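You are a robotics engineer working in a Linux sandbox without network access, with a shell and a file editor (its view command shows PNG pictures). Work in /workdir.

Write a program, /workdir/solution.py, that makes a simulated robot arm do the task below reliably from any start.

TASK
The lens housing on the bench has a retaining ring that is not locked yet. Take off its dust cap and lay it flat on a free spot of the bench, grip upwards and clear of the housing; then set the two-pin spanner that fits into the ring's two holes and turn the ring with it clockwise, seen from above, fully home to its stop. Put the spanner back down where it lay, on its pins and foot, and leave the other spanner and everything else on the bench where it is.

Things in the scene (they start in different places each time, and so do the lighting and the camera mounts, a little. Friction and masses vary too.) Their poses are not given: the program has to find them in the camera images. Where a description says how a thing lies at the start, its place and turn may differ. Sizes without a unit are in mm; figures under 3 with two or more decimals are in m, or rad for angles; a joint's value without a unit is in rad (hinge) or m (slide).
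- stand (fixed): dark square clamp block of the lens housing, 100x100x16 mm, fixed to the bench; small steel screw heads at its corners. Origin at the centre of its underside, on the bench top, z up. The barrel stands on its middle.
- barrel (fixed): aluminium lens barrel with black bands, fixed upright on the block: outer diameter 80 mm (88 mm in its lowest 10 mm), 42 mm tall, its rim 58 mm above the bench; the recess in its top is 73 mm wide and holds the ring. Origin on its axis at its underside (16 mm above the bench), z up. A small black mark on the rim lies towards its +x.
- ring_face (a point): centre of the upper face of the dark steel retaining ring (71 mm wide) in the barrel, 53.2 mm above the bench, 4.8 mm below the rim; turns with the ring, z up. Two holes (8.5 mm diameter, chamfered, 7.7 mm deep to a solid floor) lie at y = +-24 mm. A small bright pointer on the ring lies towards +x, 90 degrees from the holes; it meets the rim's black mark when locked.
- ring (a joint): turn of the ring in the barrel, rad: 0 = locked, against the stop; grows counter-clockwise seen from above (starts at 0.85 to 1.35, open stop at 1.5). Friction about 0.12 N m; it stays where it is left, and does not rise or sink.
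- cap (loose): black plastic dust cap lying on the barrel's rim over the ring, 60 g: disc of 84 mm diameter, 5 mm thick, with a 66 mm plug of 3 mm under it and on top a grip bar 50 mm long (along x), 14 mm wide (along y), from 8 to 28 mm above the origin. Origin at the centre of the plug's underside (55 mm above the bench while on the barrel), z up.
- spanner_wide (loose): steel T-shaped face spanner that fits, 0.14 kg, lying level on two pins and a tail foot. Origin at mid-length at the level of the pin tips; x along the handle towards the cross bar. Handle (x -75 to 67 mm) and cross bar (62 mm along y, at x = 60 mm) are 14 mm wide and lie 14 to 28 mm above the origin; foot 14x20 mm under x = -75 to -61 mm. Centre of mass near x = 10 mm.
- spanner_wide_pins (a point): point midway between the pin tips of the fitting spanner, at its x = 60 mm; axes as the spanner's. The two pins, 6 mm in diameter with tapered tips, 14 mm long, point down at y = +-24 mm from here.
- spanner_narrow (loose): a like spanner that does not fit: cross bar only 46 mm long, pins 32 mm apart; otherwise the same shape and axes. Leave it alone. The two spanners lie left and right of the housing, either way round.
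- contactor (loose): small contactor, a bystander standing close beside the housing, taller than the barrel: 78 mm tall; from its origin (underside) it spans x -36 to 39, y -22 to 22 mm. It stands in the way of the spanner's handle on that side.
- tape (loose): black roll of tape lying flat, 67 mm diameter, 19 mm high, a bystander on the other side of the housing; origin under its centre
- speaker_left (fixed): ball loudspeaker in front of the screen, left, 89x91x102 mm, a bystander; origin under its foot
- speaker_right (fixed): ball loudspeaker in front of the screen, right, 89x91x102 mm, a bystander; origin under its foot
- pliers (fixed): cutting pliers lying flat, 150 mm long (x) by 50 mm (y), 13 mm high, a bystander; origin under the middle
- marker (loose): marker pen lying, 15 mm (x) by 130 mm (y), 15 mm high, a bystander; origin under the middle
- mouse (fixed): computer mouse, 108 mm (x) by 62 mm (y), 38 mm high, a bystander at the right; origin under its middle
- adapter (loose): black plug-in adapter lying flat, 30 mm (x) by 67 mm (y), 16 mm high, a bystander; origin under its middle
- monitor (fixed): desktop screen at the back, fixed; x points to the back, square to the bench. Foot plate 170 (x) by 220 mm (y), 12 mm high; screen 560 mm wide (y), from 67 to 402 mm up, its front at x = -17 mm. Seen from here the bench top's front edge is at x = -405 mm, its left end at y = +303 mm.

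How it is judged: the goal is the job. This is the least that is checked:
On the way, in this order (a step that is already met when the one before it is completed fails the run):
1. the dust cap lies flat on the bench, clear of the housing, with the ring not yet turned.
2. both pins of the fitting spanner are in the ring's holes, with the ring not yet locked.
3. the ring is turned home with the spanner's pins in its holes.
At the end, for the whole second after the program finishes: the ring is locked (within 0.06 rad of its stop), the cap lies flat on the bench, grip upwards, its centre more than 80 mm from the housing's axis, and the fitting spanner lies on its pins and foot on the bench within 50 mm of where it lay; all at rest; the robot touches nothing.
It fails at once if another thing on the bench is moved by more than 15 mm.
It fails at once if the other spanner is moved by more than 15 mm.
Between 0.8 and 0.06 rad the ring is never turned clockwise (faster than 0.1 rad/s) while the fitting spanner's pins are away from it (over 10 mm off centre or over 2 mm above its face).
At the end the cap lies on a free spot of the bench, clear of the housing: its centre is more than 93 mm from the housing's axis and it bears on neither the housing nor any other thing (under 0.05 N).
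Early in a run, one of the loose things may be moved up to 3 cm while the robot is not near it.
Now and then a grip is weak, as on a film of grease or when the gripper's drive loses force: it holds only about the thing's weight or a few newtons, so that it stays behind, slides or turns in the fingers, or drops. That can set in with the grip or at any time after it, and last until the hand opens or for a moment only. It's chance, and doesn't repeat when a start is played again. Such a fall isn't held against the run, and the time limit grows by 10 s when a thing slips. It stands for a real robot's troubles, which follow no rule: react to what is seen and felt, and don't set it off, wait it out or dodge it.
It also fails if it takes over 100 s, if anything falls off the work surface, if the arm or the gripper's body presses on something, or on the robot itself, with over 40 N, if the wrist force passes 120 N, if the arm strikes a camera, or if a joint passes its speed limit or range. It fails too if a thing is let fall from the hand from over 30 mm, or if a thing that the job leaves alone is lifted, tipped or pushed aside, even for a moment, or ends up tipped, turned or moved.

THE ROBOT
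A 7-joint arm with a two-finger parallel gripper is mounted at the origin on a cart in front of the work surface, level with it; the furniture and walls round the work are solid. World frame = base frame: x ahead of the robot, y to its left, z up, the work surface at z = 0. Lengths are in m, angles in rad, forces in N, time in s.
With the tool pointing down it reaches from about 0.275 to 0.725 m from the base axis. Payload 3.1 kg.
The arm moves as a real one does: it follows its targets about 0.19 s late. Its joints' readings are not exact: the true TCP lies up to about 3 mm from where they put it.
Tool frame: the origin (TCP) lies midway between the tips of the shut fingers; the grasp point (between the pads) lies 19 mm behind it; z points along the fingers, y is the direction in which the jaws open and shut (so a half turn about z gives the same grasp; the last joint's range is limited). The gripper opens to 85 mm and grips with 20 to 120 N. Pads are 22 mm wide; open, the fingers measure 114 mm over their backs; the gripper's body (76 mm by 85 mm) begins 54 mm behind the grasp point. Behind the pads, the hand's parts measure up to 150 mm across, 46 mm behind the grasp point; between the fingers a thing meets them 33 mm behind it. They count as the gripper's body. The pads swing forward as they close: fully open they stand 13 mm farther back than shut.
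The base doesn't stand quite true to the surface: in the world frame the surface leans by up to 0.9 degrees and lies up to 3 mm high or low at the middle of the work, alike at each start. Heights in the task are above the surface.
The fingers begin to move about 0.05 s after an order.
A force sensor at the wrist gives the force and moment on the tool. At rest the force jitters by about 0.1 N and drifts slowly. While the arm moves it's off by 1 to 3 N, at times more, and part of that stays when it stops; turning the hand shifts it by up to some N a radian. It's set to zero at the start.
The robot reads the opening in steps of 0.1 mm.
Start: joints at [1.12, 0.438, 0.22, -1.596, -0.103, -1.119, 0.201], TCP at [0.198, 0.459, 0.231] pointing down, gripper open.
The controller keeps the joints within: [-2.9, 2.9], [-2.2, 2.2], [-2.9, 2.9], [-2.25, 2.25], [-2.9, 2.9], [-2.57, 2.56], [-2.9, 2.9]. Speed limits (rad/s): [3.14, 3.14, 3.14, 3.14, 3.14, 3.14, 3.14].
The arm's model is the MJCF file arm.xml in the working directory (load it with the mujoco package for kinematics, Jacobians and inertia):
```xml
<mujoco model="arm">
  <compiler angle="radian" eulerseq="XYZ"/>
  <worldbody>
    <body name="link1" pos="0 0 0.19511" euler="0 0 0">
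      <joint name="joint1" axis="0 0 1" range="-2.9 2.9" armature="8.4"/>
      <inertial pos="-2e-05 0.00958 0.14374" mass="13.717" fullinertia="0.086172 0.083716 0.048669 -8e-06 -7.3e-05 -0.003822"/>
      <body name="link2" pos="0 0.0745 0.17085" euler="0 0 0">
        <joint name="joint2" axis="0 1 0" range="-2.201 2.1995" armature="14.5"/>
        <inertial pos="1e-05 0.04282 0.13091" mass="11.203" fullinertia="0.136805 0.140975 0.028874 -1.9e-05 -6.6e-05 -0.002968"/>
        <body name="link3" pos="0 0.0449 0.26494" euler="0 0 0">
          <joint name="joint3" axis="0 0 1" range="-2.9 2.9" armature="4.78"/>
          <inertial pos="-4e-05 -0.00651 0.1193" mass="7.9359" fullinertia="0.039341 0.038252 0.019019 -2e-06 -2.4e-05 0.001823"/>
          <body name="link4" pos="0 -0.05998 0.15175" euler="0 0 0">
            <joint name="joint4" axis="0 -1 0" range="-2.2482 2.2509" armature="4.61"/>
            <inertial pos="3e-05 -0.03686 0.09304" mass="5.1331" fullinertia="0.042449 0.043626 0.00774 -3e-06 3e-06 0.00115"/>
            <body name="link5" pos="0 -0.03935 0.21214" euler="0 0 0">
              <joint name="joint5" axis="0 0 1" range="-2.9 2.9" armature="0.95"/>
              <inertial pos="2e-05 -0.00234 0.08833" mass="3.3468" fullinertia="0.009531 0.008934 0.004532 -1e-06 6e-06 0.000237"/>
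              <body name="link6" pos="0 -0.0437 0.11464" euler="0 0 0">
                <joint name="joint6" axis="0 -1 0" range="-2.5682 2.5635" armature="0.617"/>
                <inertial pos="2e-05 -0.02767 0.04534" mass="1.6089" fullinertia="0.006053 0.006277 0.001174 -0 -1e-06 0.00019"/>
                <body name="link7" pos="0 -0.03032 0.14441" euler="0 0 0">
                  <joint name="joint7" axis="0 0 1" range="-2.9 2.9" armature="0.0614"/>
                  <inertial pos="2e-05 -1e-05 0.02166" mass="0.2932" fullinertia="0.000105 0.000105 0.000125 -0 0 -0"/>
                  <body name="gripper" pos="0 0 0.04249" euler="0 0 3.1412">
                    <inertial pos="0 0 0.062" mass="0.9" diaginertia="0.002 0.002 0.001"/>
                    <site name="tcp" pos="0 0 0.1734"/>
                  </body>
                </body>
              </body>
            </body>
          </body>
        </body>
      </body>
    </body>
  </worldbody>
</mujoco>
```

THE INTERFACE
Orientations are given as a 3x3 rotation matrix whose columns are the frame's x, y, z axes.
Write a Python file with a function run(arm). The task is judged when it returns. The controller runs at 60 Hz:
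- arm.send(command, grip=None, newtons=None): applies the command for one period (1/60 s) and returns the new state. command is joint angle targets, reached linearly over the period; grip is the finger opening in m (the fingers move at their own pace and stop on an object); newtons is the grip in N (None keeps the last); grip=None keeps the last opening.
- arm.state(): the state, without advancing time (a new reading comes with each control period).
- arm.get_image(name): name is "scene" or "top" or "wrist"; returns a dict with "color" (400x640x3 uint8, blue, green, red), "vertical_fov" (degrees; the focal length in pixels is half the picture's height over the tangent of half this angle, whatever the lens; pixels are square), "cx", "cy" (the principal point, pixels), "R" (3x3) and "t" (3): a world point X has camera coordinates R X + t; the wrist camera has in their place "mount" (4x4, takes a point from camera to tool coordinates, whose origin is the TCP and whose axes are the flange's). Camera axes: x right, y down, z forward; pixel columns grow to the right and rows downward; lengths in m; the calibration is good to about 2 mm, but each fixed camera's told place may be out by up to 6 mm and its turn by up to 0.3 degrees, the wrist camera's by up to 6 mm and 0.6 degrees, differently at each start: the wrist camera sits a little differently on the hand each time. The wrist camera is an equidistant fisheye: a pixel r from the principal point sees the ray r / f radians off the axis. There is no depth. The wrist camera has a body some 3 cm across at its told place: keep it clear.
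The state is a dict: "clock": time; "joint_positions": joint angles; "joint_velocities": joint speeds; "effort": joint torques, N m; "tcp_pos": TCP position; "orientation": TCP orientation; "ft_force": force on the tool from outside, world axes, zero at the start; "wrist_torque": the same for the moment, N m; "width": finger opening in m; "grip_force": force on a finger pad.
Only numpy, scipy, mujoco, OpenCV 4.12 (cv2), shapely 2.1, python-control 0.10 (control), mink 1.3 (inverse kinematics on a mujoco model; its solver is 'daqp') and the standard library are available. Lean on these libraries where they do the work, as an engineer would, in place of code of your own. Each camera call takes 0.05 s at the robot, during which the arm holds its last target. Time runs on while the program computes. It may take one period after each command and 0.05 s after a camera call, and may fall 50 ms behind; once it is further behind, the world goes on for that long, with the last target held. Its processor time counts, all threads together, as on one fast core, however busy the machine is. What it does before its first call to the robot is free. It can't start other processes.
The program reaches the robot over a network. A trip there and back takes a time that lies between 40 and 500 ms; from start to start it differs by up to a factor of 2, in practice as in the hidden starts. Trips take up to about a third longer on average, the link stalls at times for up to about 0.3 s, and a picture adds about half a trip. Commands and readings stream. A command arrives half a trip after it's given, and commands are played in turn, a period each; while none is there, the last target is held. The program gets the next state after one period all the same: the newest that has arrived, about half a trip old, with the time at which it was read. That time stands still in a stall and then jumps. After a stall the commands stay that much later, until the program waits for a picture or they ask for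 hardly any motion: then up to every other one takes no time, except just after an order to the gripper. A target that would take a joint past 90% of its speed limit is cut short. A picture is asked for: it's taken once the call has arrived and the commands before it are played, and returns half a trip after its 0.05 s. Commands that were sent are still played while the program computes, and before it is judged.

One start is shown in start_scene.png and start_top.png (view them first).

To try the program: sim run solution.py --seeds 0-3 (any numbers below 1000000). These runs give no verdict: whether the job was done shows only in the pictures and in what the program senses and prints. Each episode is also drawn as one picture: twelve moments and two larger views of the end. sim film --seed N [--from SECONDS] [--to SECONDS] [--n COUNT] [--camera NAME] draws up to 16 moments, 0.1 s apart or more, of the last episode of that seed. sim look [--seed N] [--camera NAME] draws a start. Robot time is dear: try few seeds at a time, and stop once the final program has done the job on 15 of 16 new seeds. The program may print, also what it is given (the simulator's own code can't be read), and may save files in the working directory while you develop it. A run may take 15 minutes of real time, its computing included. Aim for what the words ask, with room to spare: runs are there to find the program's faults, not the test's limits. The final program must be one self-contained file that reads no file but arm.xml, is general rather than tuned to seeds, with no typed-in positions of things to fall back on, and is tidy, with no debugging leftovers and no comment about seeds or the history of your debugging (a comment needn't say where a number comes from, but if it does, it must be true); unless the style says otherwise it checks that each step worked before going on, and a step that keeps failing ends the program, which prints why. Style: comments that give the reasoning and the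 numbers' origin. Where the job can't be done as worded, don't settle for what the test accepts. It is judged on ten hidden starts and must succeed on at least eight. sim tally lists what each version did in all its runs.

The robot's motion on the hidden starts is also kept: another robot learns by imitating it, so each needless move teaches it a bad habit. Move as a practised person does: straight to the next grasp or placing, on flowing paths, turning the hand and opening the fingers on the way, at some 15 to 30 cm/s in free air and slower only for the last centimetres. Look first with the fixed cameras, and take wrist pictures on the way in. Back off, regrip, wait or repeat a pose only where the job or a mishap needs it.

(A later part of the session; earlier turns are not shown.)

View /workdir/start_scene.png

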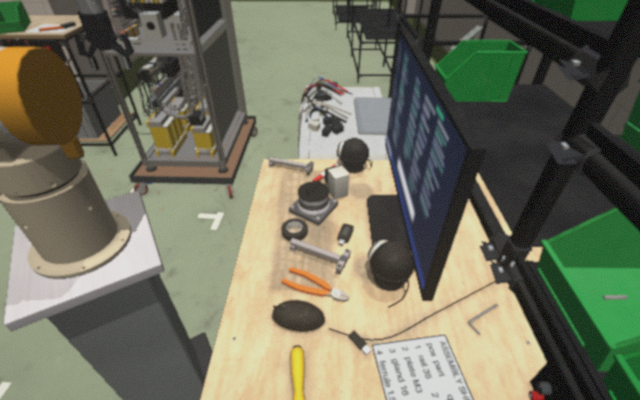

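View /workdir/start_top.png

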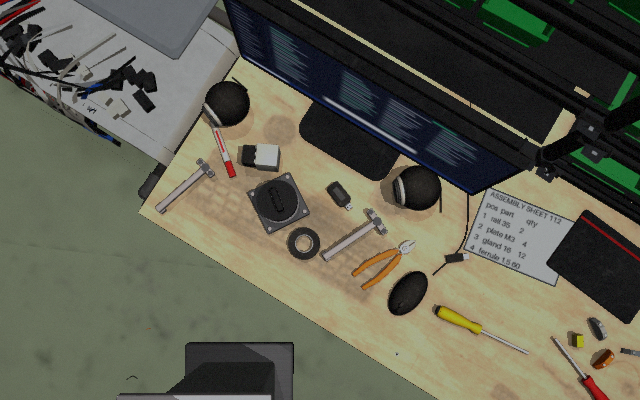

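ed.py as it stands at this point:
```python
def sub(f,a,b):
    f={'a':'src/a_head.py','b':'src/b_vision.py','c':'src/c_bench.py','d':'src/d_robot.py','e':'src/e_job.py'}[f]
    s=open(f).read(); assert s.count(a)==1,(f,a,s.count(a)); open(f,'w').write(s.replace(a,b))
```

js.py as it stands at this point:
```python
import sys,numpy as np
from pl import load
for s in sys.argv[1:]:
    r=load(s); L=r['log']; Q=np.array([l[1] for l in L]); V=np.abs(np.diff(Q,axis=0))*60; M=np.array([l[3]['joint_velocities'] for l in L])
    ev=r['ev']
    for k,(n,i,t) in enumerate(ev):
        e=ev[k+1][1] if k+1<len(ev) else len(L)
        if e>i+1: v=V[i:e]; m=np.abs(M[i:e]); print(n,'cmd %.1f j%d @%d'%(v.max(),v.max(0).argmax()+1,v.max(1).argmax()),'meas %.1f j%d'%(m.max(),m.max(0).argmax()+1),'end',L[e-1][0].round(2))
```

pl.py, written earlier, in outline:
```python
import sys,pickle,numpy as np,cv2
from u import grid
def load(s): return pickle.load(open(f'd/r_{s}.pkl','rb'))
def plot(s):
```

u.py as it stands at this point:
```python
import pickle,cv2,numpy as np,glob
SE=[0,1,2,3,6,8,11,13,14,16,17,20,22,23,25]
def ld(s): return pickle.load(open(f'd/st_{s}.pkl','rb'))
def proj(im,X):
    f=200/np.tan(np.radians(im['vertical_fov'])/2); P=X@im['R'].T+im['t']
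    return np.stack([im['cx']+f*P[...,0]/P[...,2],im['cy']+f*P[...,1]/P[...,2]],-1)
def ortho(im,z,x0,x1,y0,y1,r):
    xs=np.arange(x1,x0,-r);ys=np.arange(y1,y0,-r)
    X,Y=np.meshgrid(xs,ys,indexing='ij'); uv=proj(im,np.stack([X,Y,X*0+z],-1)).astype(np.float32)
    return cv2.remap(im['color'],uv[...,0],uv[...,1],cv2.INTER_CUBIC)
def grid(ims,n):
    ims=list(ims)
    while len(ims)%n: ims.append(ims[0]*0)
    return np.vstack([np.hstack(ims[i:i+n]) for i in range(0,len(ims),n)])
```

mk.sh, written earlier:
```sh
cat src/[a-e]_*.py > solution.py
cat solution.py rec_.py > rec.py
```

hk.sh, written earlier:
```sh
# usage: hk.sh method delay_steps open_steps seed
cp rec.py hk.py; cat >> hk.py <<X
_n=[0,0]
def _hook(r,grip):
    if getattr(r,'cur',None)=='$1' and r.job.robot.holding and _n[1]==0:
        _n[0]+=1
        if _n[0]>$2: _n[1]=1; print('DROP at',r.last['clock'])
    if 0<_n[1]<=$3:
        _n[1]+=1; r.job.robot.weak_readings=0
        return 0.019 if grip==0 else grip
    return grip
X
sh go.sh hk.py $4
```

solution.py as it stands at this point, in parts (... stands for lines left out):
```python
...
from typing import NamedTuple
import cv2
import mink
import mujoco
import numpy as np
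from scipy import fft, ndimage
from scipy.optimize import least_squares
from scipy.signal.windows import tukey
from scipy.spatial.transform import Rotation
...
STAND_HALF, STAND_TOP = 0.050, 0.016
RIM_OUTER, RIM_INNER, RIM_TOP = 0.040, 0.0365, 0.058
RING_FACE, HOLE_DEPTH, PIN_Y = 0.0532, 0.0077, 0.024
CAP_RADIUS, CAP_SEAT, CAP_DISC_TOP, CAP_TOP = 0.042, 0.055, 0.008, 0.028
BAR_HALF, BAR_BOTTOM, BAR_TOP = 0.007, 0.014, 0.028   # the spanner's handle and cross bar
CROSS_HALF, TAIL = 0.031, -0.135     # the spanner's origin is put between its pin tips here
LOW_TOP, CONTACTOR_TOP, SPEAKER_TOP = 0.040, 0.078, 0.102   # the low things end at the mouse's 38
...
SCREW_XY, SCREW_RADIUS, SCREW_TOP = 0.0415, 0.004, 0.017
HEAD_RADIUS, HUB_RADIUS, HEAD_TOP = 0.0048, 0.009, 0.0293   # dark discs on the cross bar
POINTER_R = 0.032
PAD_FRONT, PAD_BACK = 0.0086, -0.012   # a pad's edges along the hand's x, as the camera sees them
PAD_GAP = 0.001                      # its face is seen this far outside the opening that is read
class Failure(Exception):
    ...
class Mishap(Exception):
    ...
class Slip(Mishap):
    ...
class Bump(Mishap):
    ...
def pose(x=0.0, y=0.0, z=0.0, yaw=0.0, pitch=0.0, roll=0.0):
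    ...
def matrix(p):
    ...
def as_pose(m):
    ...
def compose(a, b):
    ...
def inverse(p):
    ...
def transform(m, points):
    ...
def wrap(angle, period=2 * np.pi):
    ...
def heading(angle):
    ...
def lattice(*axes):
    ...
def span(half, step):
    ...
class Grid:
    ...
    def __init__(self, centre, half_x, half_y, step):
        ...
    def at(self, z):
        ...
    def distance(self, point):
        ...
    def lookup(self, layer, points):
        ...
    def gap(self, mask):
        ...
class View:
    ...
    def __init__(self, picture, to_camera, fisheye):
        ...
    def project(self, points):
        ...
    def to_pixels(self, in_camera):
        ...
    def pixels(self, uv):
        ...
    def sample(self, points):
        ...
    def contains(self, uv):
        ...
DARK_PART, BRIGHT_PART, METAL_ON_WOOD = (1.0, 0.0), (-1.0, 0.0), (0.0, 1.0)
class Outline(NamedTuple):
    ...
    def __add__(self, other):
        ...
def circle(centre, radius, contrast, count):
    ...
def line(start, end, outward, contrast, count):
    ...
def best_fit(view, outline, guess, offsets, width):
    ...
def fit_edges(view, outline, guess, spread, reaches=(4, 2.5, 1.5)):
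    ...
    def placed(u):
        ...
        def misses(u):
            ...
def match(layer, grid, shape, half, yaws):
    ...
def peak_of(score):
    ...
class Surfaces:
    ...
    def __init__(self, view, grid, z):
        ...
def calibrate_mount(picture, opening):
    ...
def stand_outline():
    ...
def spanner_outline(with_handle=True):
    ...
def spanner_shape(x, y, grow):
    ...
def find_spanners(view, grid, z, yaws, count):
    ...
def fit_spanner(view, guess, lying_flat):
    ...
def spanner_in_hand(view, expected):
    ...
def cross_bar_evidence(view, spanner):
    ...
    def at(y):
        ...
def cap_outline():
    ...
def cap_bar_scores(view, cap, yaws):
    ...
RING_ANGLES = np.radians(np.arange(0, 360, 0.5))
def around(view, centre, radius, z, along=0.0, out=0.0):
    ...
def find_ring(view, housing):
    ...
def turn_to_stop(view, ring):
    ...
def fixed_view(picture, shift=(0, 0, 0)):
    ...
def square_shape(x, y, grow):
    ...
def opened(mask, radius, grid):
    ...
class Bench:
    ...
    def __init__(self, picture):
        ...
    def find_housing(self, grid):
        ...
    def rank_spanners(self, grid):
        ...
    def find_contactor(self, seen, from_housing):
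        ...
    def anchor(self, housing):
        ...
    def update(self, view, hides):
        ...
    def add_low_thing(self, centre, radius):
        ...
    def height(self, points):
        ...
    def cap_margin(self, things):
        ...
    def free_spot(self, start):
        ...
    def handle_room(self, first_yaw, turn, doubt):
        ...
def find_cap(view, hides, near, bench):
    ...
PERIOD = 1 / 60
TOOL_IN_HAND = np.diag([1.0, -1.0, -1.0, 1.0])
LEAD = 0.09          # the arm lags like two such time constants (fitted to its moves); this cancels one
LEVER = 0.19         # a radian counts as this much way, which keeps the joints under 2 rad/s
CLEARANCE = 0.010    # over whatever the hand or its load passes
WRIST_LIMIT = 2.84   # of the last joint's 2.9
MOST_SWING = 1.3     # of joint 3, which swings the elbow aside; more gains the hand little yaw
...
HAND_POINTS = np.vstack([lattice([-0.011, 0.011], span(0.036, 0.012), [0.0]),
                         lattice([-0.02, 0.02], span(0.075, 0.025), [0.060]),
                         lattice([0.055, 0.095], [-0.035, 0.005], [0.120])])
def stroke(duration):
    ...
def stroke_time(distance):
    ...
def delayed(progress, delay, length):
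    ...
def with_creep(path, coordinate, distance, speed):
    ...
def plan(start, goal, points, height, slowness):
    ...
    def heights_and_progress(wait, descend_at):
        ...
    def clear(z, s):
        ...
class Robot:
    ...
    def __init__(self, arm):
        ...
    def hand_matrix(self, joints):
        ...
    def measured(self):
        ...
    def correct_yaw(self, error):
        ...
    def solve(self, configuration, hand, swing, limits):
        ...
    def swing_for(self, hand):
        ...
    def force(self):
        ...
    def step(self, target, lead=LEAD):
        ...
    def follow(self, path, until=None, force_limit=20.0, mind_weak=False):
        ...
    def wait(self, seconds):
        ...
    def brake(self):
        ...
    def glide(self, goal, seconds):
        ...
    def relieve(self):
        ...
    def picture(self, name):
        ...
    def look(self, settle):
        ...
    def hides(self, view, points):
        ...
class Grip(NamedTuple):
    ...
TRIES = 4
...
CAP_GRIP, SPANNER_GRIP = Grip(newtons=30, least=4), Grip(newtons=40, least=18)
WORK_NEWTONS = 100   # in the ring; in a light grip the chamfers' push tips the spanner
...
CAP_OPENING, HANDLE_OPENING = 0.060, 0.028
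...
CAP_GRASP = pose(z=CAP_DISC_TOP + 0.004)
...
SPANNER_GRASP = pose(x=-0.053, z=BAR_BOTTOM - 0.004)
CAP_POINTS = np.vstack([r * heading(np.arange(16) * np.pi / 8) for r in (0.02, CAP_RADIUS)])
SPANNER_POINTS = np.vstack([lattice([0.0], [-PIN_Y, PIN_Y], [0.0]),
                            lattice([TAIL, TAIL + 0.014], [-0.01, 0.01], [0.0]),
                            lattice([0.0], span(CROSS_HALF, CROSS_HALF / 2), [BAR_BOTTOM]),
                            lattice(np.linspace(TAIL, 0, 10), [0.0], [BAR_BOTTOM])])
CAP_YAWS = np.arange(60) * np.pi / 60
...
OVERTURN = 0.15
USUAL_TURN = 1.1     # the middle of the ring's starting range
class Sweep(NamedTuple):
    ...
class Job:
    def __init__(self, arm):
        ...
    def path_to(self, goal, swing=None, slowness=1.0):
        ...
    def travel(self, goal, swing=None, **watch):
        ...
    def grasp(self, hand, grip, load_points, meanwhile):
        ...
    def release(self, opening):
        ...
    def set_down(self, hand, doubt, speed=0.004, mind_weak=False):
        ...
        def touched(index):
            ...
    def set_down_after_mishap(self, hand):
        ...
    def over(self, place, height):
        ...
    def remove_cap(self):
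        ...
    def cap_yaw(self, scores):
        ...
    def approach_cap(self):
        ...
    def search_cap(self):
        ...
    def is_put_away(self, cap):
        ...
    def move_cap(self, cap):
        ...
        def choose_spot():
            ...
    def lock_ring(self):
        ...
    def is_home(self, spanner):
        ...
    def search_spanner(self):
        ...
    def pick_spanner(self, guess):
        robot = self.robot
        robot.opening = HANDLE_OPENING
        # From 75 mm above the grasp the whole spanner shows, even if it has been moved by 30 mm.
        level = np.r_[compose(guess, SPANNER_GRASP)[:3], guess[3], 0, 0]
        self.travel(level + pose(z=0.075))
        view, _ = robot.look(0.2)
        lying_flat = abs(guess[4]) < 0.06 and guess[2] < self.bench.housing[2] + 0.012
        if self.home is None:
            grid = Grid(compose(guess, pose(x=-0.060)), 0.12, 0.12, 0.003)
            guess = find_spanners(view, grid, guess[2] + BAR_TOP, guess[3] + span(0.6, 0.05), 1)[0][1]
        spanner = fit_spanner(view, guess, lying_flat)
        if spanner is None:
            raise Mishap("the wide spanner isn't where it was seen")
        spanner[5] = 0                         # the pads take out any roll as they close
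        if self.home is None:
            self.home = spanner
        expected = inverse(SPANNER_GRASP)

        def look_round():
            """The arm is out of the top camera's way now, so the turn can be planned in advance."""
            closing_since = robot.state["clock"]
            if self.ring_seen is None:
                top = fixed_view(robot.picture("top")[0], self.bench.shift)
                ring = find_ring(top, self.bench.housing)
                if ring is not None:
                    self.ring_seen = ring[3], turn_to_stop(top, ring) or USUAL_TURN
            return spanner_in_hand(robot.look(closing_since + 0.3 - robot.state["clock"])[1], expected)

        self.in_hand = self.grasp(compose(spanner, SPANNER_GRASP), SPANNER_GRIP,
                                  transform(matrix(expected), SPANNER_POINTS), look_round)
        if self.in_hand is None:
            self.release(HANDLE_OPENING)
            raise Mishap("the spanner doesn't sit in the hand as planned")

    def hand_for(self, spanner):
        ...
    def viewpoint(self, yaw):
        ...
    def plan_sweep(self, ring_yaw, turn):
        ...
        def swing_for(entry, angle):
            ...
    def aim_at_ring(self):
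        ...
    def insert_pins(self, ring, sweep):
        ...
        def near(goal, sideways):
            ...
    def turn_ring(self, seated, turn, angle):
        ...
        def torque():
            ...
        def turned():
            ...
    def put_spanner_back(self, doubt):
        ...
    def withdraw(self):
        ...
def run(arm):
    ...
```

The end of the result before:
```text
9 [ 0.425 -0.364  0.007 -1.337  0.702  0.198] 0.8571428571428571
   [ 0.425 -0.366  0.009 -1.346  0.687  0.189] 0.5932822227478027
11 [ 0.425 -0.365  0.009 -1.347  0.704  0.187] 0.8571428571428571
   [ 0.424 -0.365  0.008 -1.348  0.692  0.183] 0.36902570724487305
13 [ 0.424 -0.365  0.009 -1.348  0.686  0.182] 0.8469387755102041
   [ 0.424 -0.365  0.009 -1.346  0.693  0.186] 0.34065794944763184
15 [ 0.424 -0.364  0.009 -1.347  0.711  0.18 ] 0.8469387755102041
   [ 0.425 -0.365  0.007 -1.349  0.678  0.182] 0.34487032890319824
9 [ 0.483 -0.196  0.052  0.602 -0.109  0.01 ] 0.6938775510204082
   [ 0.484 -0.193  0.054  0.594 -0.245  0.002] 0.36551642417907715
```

```bash
cd /workdir && python - <<'E'
from ed import sub
sub('e','''        spanner[5] = 0                         # the pads take out any roll as they close
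''','''        # The pads take out any roll about the handle as they close.
        handle = pose(z=(BAR_BOTTOM + BAR_TOP) / 2)
        spanner = compose(np.r_[compose(spanner, handle)[:5], 0], -handle)
''')
E
sh mk.sh; sh hk.sh aim_at_ring 45 25 44; python js.py 44; python pl.py 44
```

View /workdir/a.png

```text
seed 44: stopped at 10.38 s: the force at the wrist passed 120 N (10.38 s, 0.59 s of it while the program computed)
  peaks (forces smoothed over 0.04 s; joint_speed as a share of its limit): {'wrist_N': 120.08, 'joint_speed': 0.53}
  printed:
    7.4 s, cap: the fingers have closed on nothing: the thing slipped out
    approach_cap@1.0 move_cap@5.0 search_cap@7.4 move_cap@8.5
    support [1.0, 1.0, 0.53, 0.72, 0.9]
seed 44 drawn, picture: /workdir/pics/film_41_44.png
approach_cap cmd 0.7 j7 @93 meas 0.7 j7 end [ 0.47 -0.2   0.12  1.05 -0.   -0.  ]
move_cap cmd 1.1 j7 @88 meas 0.6 j7 end [ 0.47 -0.23  0.11  0.78  0.    0.  ]
search_cap cmd 0.4 j2 @9 meas 0.5 j7 end [ 0.46 -0.23  0.15  0.78  0.    0.  ]
move_cap cmd 2.0 j7 @22 meas 1.7 j7 end [ 0.47 -0.18  0.07 -0.    0.    0.  ]
```

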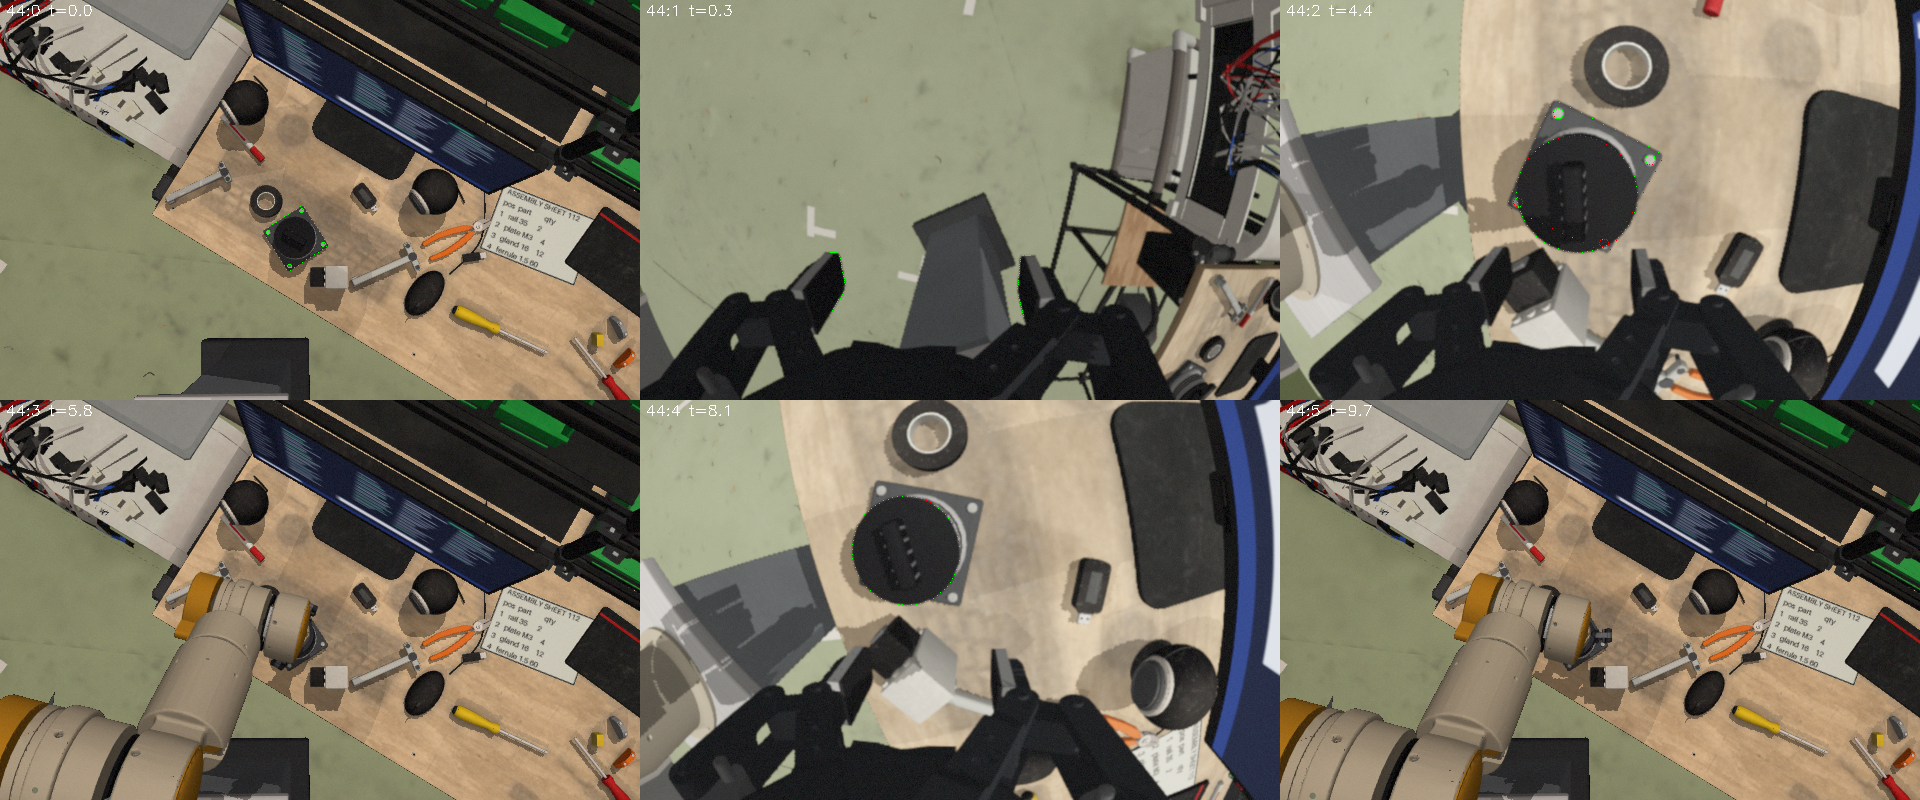

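```bash
cd /workdir && cp d/r_44.pkl d/r_944.pkl; cat > t9.py <<'E'
exec(open('solution.py').read())
from pl import load
np.set_printoptions(precision=4,suppress=True,linewidth=150)
r=load(944)
for f in r['fits']: print(f[0],f[3],f[2].mean())
L=r['log']
for l in L[-230::8]+L[-3:]: s=l[3]; print('%.2f'%s['clock'],l[0][:4],s['tcp_pos'],s['ft_force'].round(0),s['width'],round(s['grip_force'],1))
f=r['fits'][-1]; v=View(r['pics'][4][1],f[4],True); print(cap_bar_scores(v,f[3],CAP_YAWS).round(1))
from u import ortho
g=Grid(f[3],.05,.05,.00025); o=cv2.remap(r['pics'][4][1]['color'],v.project(g.at(f[3][2]+.026)).astype(np.float32),None,1); cv2.imwrite('a.png',np.clip(o*3.0,0,255).astype(np.uint8))
E
python t9.py
```

View /workdir/a.png

```text
0 [ 0.4784 -0.1782  0.      0.5635  0.      0.    ] 1.0
1 [ 0.0743  0.0091 -0.1445 -0.0013  0.      0.    ] 1.0
2 [ 0.4739 -0.1806 -0.0002  0.5772  0.      0.    ] 0.53125
2 [ 0.4735 -0.1805  0.0548  1.0472  0.      0.    ] 0.7222222222222222
4 [ 0.4711 -0.1786  0.0543  0.      0.      0.    ] 0.9027777777777778
5.12 [ 0.4684 -0.1953  0.1226  1.0337] [ 0.4684 -0.1951  0.1232] [0. 0. 0.] 0.059976 0.0
5.25 [ 0.4704 -0.1897  0.1124  1.0388] [ 0.4683 -0.1954  0.1231] [ 0. -0.  0.] 0.059976 0.0
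5.39 [ 0.4732 -0.1819  0.0885  1.046 ] [ 0.4683 -0.1955  0.123 ] [ 0. -0.  0.] 0.059976 0.0
5.52 [ 0.4737 -0.1805  0.0701  1.0472] [ 0.4682 -0.1956  0.1213] [-1. -0.  1.] 0.059976 0.0
5.64 [ 0.4737 -0.1805  0.0668  1.0472] [ 0.4735 -0.1912  0.1073] [-1. -1.  2.] 0.059976 0.0
5.78 [ 0.4737 -0.1805  0.0668  1.0472] [ 0.4733 -0.1836  0.0805] [-0.  0.  1.] 0.059976 0.0
6.30 [ 0.4737 -0.1805  0.0668  1.0472] [ 0.4735 -0.181   0.0667] [ 0. -1.  0.] 0.029232 0.0
6.42 [ 0.4737 -0.1805  0.0668  1.0472] [ 0.4735 -0.1809  0.0666] [ 0. -1.  1.] 0.01323 33.3
6.59 [ 0.4737 -0.1805  0.073   1.0472] [ 0.4735 -0.1809  0.0666] [ 0. -1.  1.] 0.01323 33.3
6.70 [ 0.4737 -0.181   0.0923  1.045 ] [ 0.4734 -0.1808  0.0666] [ 0. -1.  1.] 0.013734 10.1
6.86 [ 0.4736 -0.1891  0.1076  1.0021] [ 0.4733 -0.1805  0.0669] [ 1. -0. -2.] 0.01386 4.4
6.98 [ 0.4733 -0.2131  0.1098  0.8757] [ 0.4699 -0.1797  0.0779] [ 0. -0. -1.] 0.01386 3.4
7.12 [ 0.4731 -0.2306  0.1098  0.7835] [ 0.4735 -0.1807  0.0999] [0. 0. 2.] 0.00037799999999999997 0.0
7.26 [ 0.4731 -0.2315  0.1098  0.7788] [ 0.4755 -0.1928  0.1103] [-0.  1.  1.] 0.0 0.0
7.37 [ 0.4731 -0.2315  0.1098  0.7791] [ 0.4763 -0.2149  0.114 ] [-2. -3.  1.] 0.0 0.0
7.53 [ 0.4708 -0.2309  0.1141  0.7791] [ 0.4747 -0.2299  0.1128] [ 1. -1.  1.] 0.0 0.0
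7.64 [ 0.4643 -0.2295  0.131   0.7791] [ 0.4739 -0.2294  0.1115] [ 1. -0.  0.] 0.0 0.0
7.79 [ 0.462  -0.2289  0.1467  0.7791] [ 0.4728 -0.2299  0.1111] [ 1. -1. -0.] 0.01575 0.0
7.92 [ 0.462  -0.2289  0.1498  0.7791] [ 0.4676 -0.2296  0.1192] [ 1. -0. -2.] 0.034524 0.0
8.04 [ 0.462  -0.2289  0.1498  0.7791] [ 0.4634 -0.2293  0.1394] [-0.  1.  1.] 0.053172 0.0
8.64 [ 0.4621 -0.2287  0.1498  0.7749] [ 0.4621 -0.2288  0.1502] [ 1. -1. -0.] 0.059976 0.0
8.78 [ 0.4627 -0.2252  0.147   0.7211] [ 0.4622 -0.2288  0.1503] [ 1. -0. -0.] 0.059976 0.0
8.88 [ 0.4644 -0.2161  0.1346  0.5804] [ 0.4623 -0.2288  0.1503] [ 1. -0. -1.] 0.059976 0.0
8.99 [ 0.4668 -0.2029  0.1127  0.3761] [ 0.4623 -0.2288  0.1503] [ 1. -0. -0.] 0.059976 0.0
9.16 [ 0.4691 -0.19    0.0889  0.1766] [ 0.464  -0.2278  0.1482] [ 1. -2.  2.] 0.059976 0.0
9.30 [ 0.4706 -0.1816  0.0724  0.0468] [ 0.4663 -0.2169  0.1319] [ 0. -2.  2.] 0.059976 0.0
9.43 [ 0.4711 -0.1787  0.0666  0.0023] [ 0.4682 -0.2041  0.1105] [ 1. -0. -1.] 0.059976 0.0
9.58 [ 0.4711 -0.1786  0.0663 -0.    ] [ 0.4703 -0.1899  0.0843] [ 0.  0. -0.] 0.059976 0.0
10.13 [ 0.4711 -0.1786  0.0664 -0.    ] [ 0.4779 -0.1815  0.0753] [ -6.  23. 110.] 0.040446 56.4
10.22 [ 0.4711 -0.1786  0.0671 -0.    ] [ 0.478  -0.1816  0.0754] [ -5.  22. 114.] 0.039186 58.5
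10.24 [ 0.4711 -0.1786  0.0677 -0.    ] [ 0.478  -0.1816  0.0754] [ -6.  22. 114.] 0.038934 58.5
10.26 [ 0.4711 -0.1786  0.0685 -0.    ] [ 0.4781 -0.1816  0.0754] [ -5.  23. 114.] 0.038682 58.6
[3.8 3.2 2.1 0.9 1.  2.1 2.6 1.8 0.6 0.4 0.4 0.4 0.2 0.2 0.2 0.2 0.2 0.5 1.3 2.6 3.4 2.3 1.1 0.4 0.5 0.4 0.2 0.3 0.2 0.1 0.1 0.2 0.5 0.9 1.1 0.8 0.4
 0.2 0.7 1.4 1.7 1.7 1.6 1.4 1.  0.7 0.6 0.9 1.6 2.5 2.9 2.6 2.1 1.5 1.3 1.3 1.2 1.2 1.9 3.1]
```

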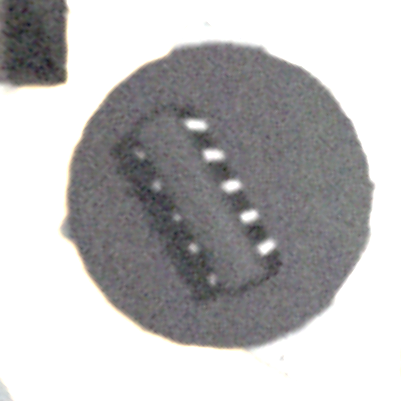

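```bash
cd /workdir && ls d; cat > t10.py <<'E'
exec(open('solution.py').read())
from pl import load
import glob,pickle
from u import grid
D=[]
for fn in sorted(glob.glob('d/r_*.pkl')):
    r=pickle.load(open(fn,'rb')); caps=[f for f in r['fits'] if len(f[2])==72]
    rel=[e for e in r['ev'] if e[0]=='release']
    for i,p in enumerate(r['pics']):
        fs=[f for f in r['fits'] if f[0]==i]
        if p[0]!='wrist' or i<2 or not fs: continue
        T=fs[0][4]
        if np.linalg.norm(np.linalg.inv(T)[:2,3])<.2: continue
        prev=[f for f in caps if f[0]<=i]
        if not prev or prev[-1][2].mean()<.4: continue
        cap=prev[-1][3].copy()
        if cap[2]>.03: cap[3]=caps[0][3][3]
        elif prev[-1][0]==i: continue
        v=View(p[1],T,True)
        uv=v.project(transform(matrix(cap),cap_outline().points))
        if not v.contains(uv).all() or uv[:,1].max()>290: continue
        c,fo=fit_edges(v,cap_outline(),best_fit(v,cap_outline(),cap,lattice(span(.008,.001),span(.008,.001),[0.],[0.]),.0015),(.003,.003,0,0,0,0))
        if fo.mean()<.5: continue
        d=c[:3]-v.eye; D.append((fn,i,p[1],T,c,np.hypot(*d[:2])/-d[2]))
pickle.dump(D,open('d/caps.pk','wb')); print(len(D))
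A=[]
for fn,i,p,T,c,sl in D:
    v=View(p,T,True); g=Grid((0,0),.045,.045,.0005); o=cv2.remap(p['color'],v.project(transform(matrix(c),g.at(.026))).astype(np.float32),None,1)
    o=np.clip(o*(90/np.median(o[60:120,60:120])),0,255).astype(np.uint8); cv2.putText(o,'%s %d %.1f'%(fn[4:-4],i,sl),(2,12),0,.45,(0,0,255)); A.append(o)
cv2.imwrite('a.png',grid(A,9))
E
python t10.py
```

View /workdir/a.png

```text
e1.pkl
e2.pkl
e2a.pkl
r_0.pkl
r_1.pkl
r_11.pkl
r_16.pkl
r_25.pkl
r_44.pkl
r_52.pkl
r_55.pkl
r_57.pkl
r_6.pkl
r_70.pkl
r_944.pkl
st_0.pkl
st_1.pkl
st_11.pkl
st_13.pkl
st_14.pkl
st_16.pkl
st_17.pkl
st_2.pkl
st_20.pkl
st_22.pkl
st_23.pkl
st_25.pkl
st_3.pkl
st_6.pkl
st_8.pkl
22
```

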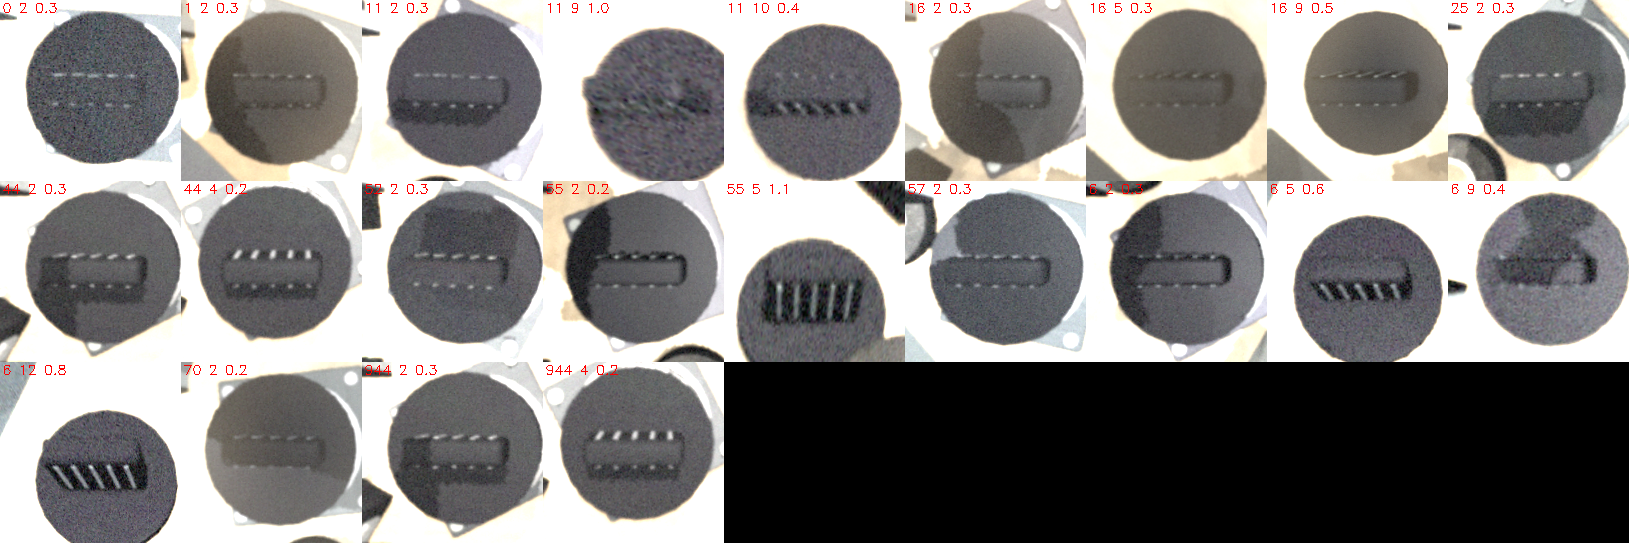

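```bash
cd /workdir && cat > t11.py <<'E'
exec(open('solution.py').read())
import pickle,time
D=pickle.load(open('d/caps.pk','rb'))
def ribs(view,cap,yaws,pitch=.009,y=.0073,zs=(.014,.017,.020,.023,.026)):
    on=lattice(span(2*pitch,pitch),[-y,y],zs)
    pts=np.array([on,on+[pitch/2,0,0],on-[pitch/2,0,0]]).reshape(-1,3)
    sh=lattice(span(.003,.001),span(.003,.001),[0.])
    out=[]
    for yaw in yaws:
        b=view.sample(transform(matrix(pose(*cap[:3],yaw)),pts)+sh[:,None])[0].reshape(len(sh),3,-1)
        out.append((b[:,0]-np.maximum(b[:,1],b[:,2])).mean(1).max() if MODE else (b[:,0]-b[:,1:].mean(1)).mean(1).max())
    return np.array(out)
for MODE in (0,1):
  print()
  for fn,i,p,T,c,sl in D:
    v=View(p,T,True); t=time.time(); s=ribs(v,c,CAP_YAWS); t=time.time()-t; e=wrap(CAP_YAWS-c[3],np.pi); o=cap_bar_scores(v,c,CAP_YAWS)
    print(fn[4:-4],i,'sl %.1f err %.2f best %.3f other %.3f | old err %.2f  t %.2f'%(sl,e[s.argmax()],s.max()-np.median(s),s[abs(e)>.4].max()-np.median(s),e[o.argmax()],t))
E
python t11.py
```

```text

0 2 sl 0.3 err 0.05 best 0.137 other 0.047 | old err 0.05  t 0.03
1 2 sl 0.3 err 0.00 best 0.141 other 0.017 | old err 0.00  t 0.03
11 2 sl 0.3 err 0.05 best 0.169 other 0.030 | old err 0.05  t 0.03
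11 9 sl 1.0 err -0.02 best 0.035 other 0.013 | old err 0.03  t 0.03
11 10 sl 0.4 err -0.02 best 0.276 other 0.057 | old err 0.97  t 0.03
16 2 sl 0.3 err 0.00 best 0.123 other 0.012 | old err 0.00  t 0.03
16 5 sl 0.3 err 0.01 best 0.108 other 0.016 | old err 0.01  t 0.03
16 9 sl 0.5 err 0.01 best 0.147 other 0.024 | old err 0.01  t 0.03
25 2 sl 0.3 err 0.00 best 0.203 other 0.038 | old err 0.00  t 0.04
44 2 sl 0.3 err 0.05 best 0.268 other 0.037 | old err 0.00  t 0.03
44 4 sl 0.2 err 0.00 best 0.437 other 0.055 | old err -1.05  t 0.03
52 2 sl 0.3 err 0.05 best 0.256 other 0.054 | old err 0.05  t 0.04
55 2 sl 0.2 err 0.00 best 0.406 other 0.088 | old err 0.00  t 0.04
55 5 sl 1.1 err 0.11 best 0.399 other 0.108 | old err -1.52  t 0.04
57 2 sl 0.3 err 0.05 best 0.194 other 0.038 | old err 0.00  t 0.03
6 2 sl 0.3 err 0.00 best 0.230 other 0.046 | old err 0.00  t 0.03
6 5 sl 0.6 err 0.01 best 0.351 other 0.107 | old err 1.05  t 0.03
6 9 sl 0.4 err 0.01 best 0.040 other 0.027 | old err 0.01  t 0.04
6 12 sl 0.8 err 0.01 best 0.356 other 0.171 | old err 1.05  t 0.03
70 2 sl 0.2 err 0.05 best 0.112 other 0.030 | old err 0.00  t 0.04
944 2 sl 0.3 err 0.05 best 0.268 other 0.037 | old err 0.00  t 0.03
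944 4 sl 0.2 err 0.00 best 0.437 other 0.055 | old err -1.05  t 0.03

0 2 sl 0.3 err 0.05 best 0.125 other 0.059 | old err 0.05  t 0.03
1 2 sl 0.3 err 0.00 best 0.157 other 0.018 | old err 0.00  t 0.03
11 2 sl 0.3 err 0.05 best 0.186 other 0.040 | old err 0.05  t 0.03
11 9 sl 1.0 err -0.02 best 0.035 other 0.016 | old err 0.03  t 0.04
11 10 sl 0.4 err -0.02 best 0.297 other 0.035 | old err 0.97  t 0.03
16 2 sl 0.3 err 0.00 best 0.149 other 0.010 | old err 0.00  t 0.03
16 5 sl 0.3 err 0.01 best 0.108 other 0.014 | old err 0.01  t 0.03
16 9 sl 0.5 err 0.01 best 0.145 other 0.015 | old err 0.01  t 0.03
25 2 sl 0.3 err 0.00 best 0.200 other 0.041 | old err 0.00  t 0.03
44 2 sl 0.3 err 0.05 best 0.289 other 0.036 | old err 0.00  t 0.03
44 4 sl 0.2 err 0.00 best 0.476 other 0.039 | old err -1.05  t 0.03
52 2 sl 0.3 err 0.05 best 0.259 other 0.061 | old err 0.05  t 0.04
55 2 sl 0.2 err 0.00 best 0.455 other 0.043 | old err 0.00  t 0.03
55 5 sl 1.1 err 0.11 best 0.508 other 0.204 | old err -1.52  t 0.03
57 2 sl 0.3 err 0.05 best 0.180 other 0.051 | old err 0.00  t 0.03
6 2 sl 0.3 err 0.00 best 0.267 other 0.020 | old err 0.00  t 0.03
6 5 sl 0.6 err 0.01 best 0.403 other 0.116 | old err 1.05  t 0.03
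6 9 sl 0.4 err 0.01 best 0.067 other 0.021 | old err 0.01  t 0.03
6 12 sl 0.8 err 0.01 best 0.402 other 0.147 | old err 1.05  t 0.03
70 2 sl 0.2 err 0.05 best 0.115 other 0.030 | old err 0.00  t 0.03
944 2 sl 0.3 err 0.05 best 0.289 other 0.036 | old err 0.00  t 0.03
944 4 sl 0.2 err 0.00 best 0.476 other 0.039 | old err -1.05  t 0.03
```

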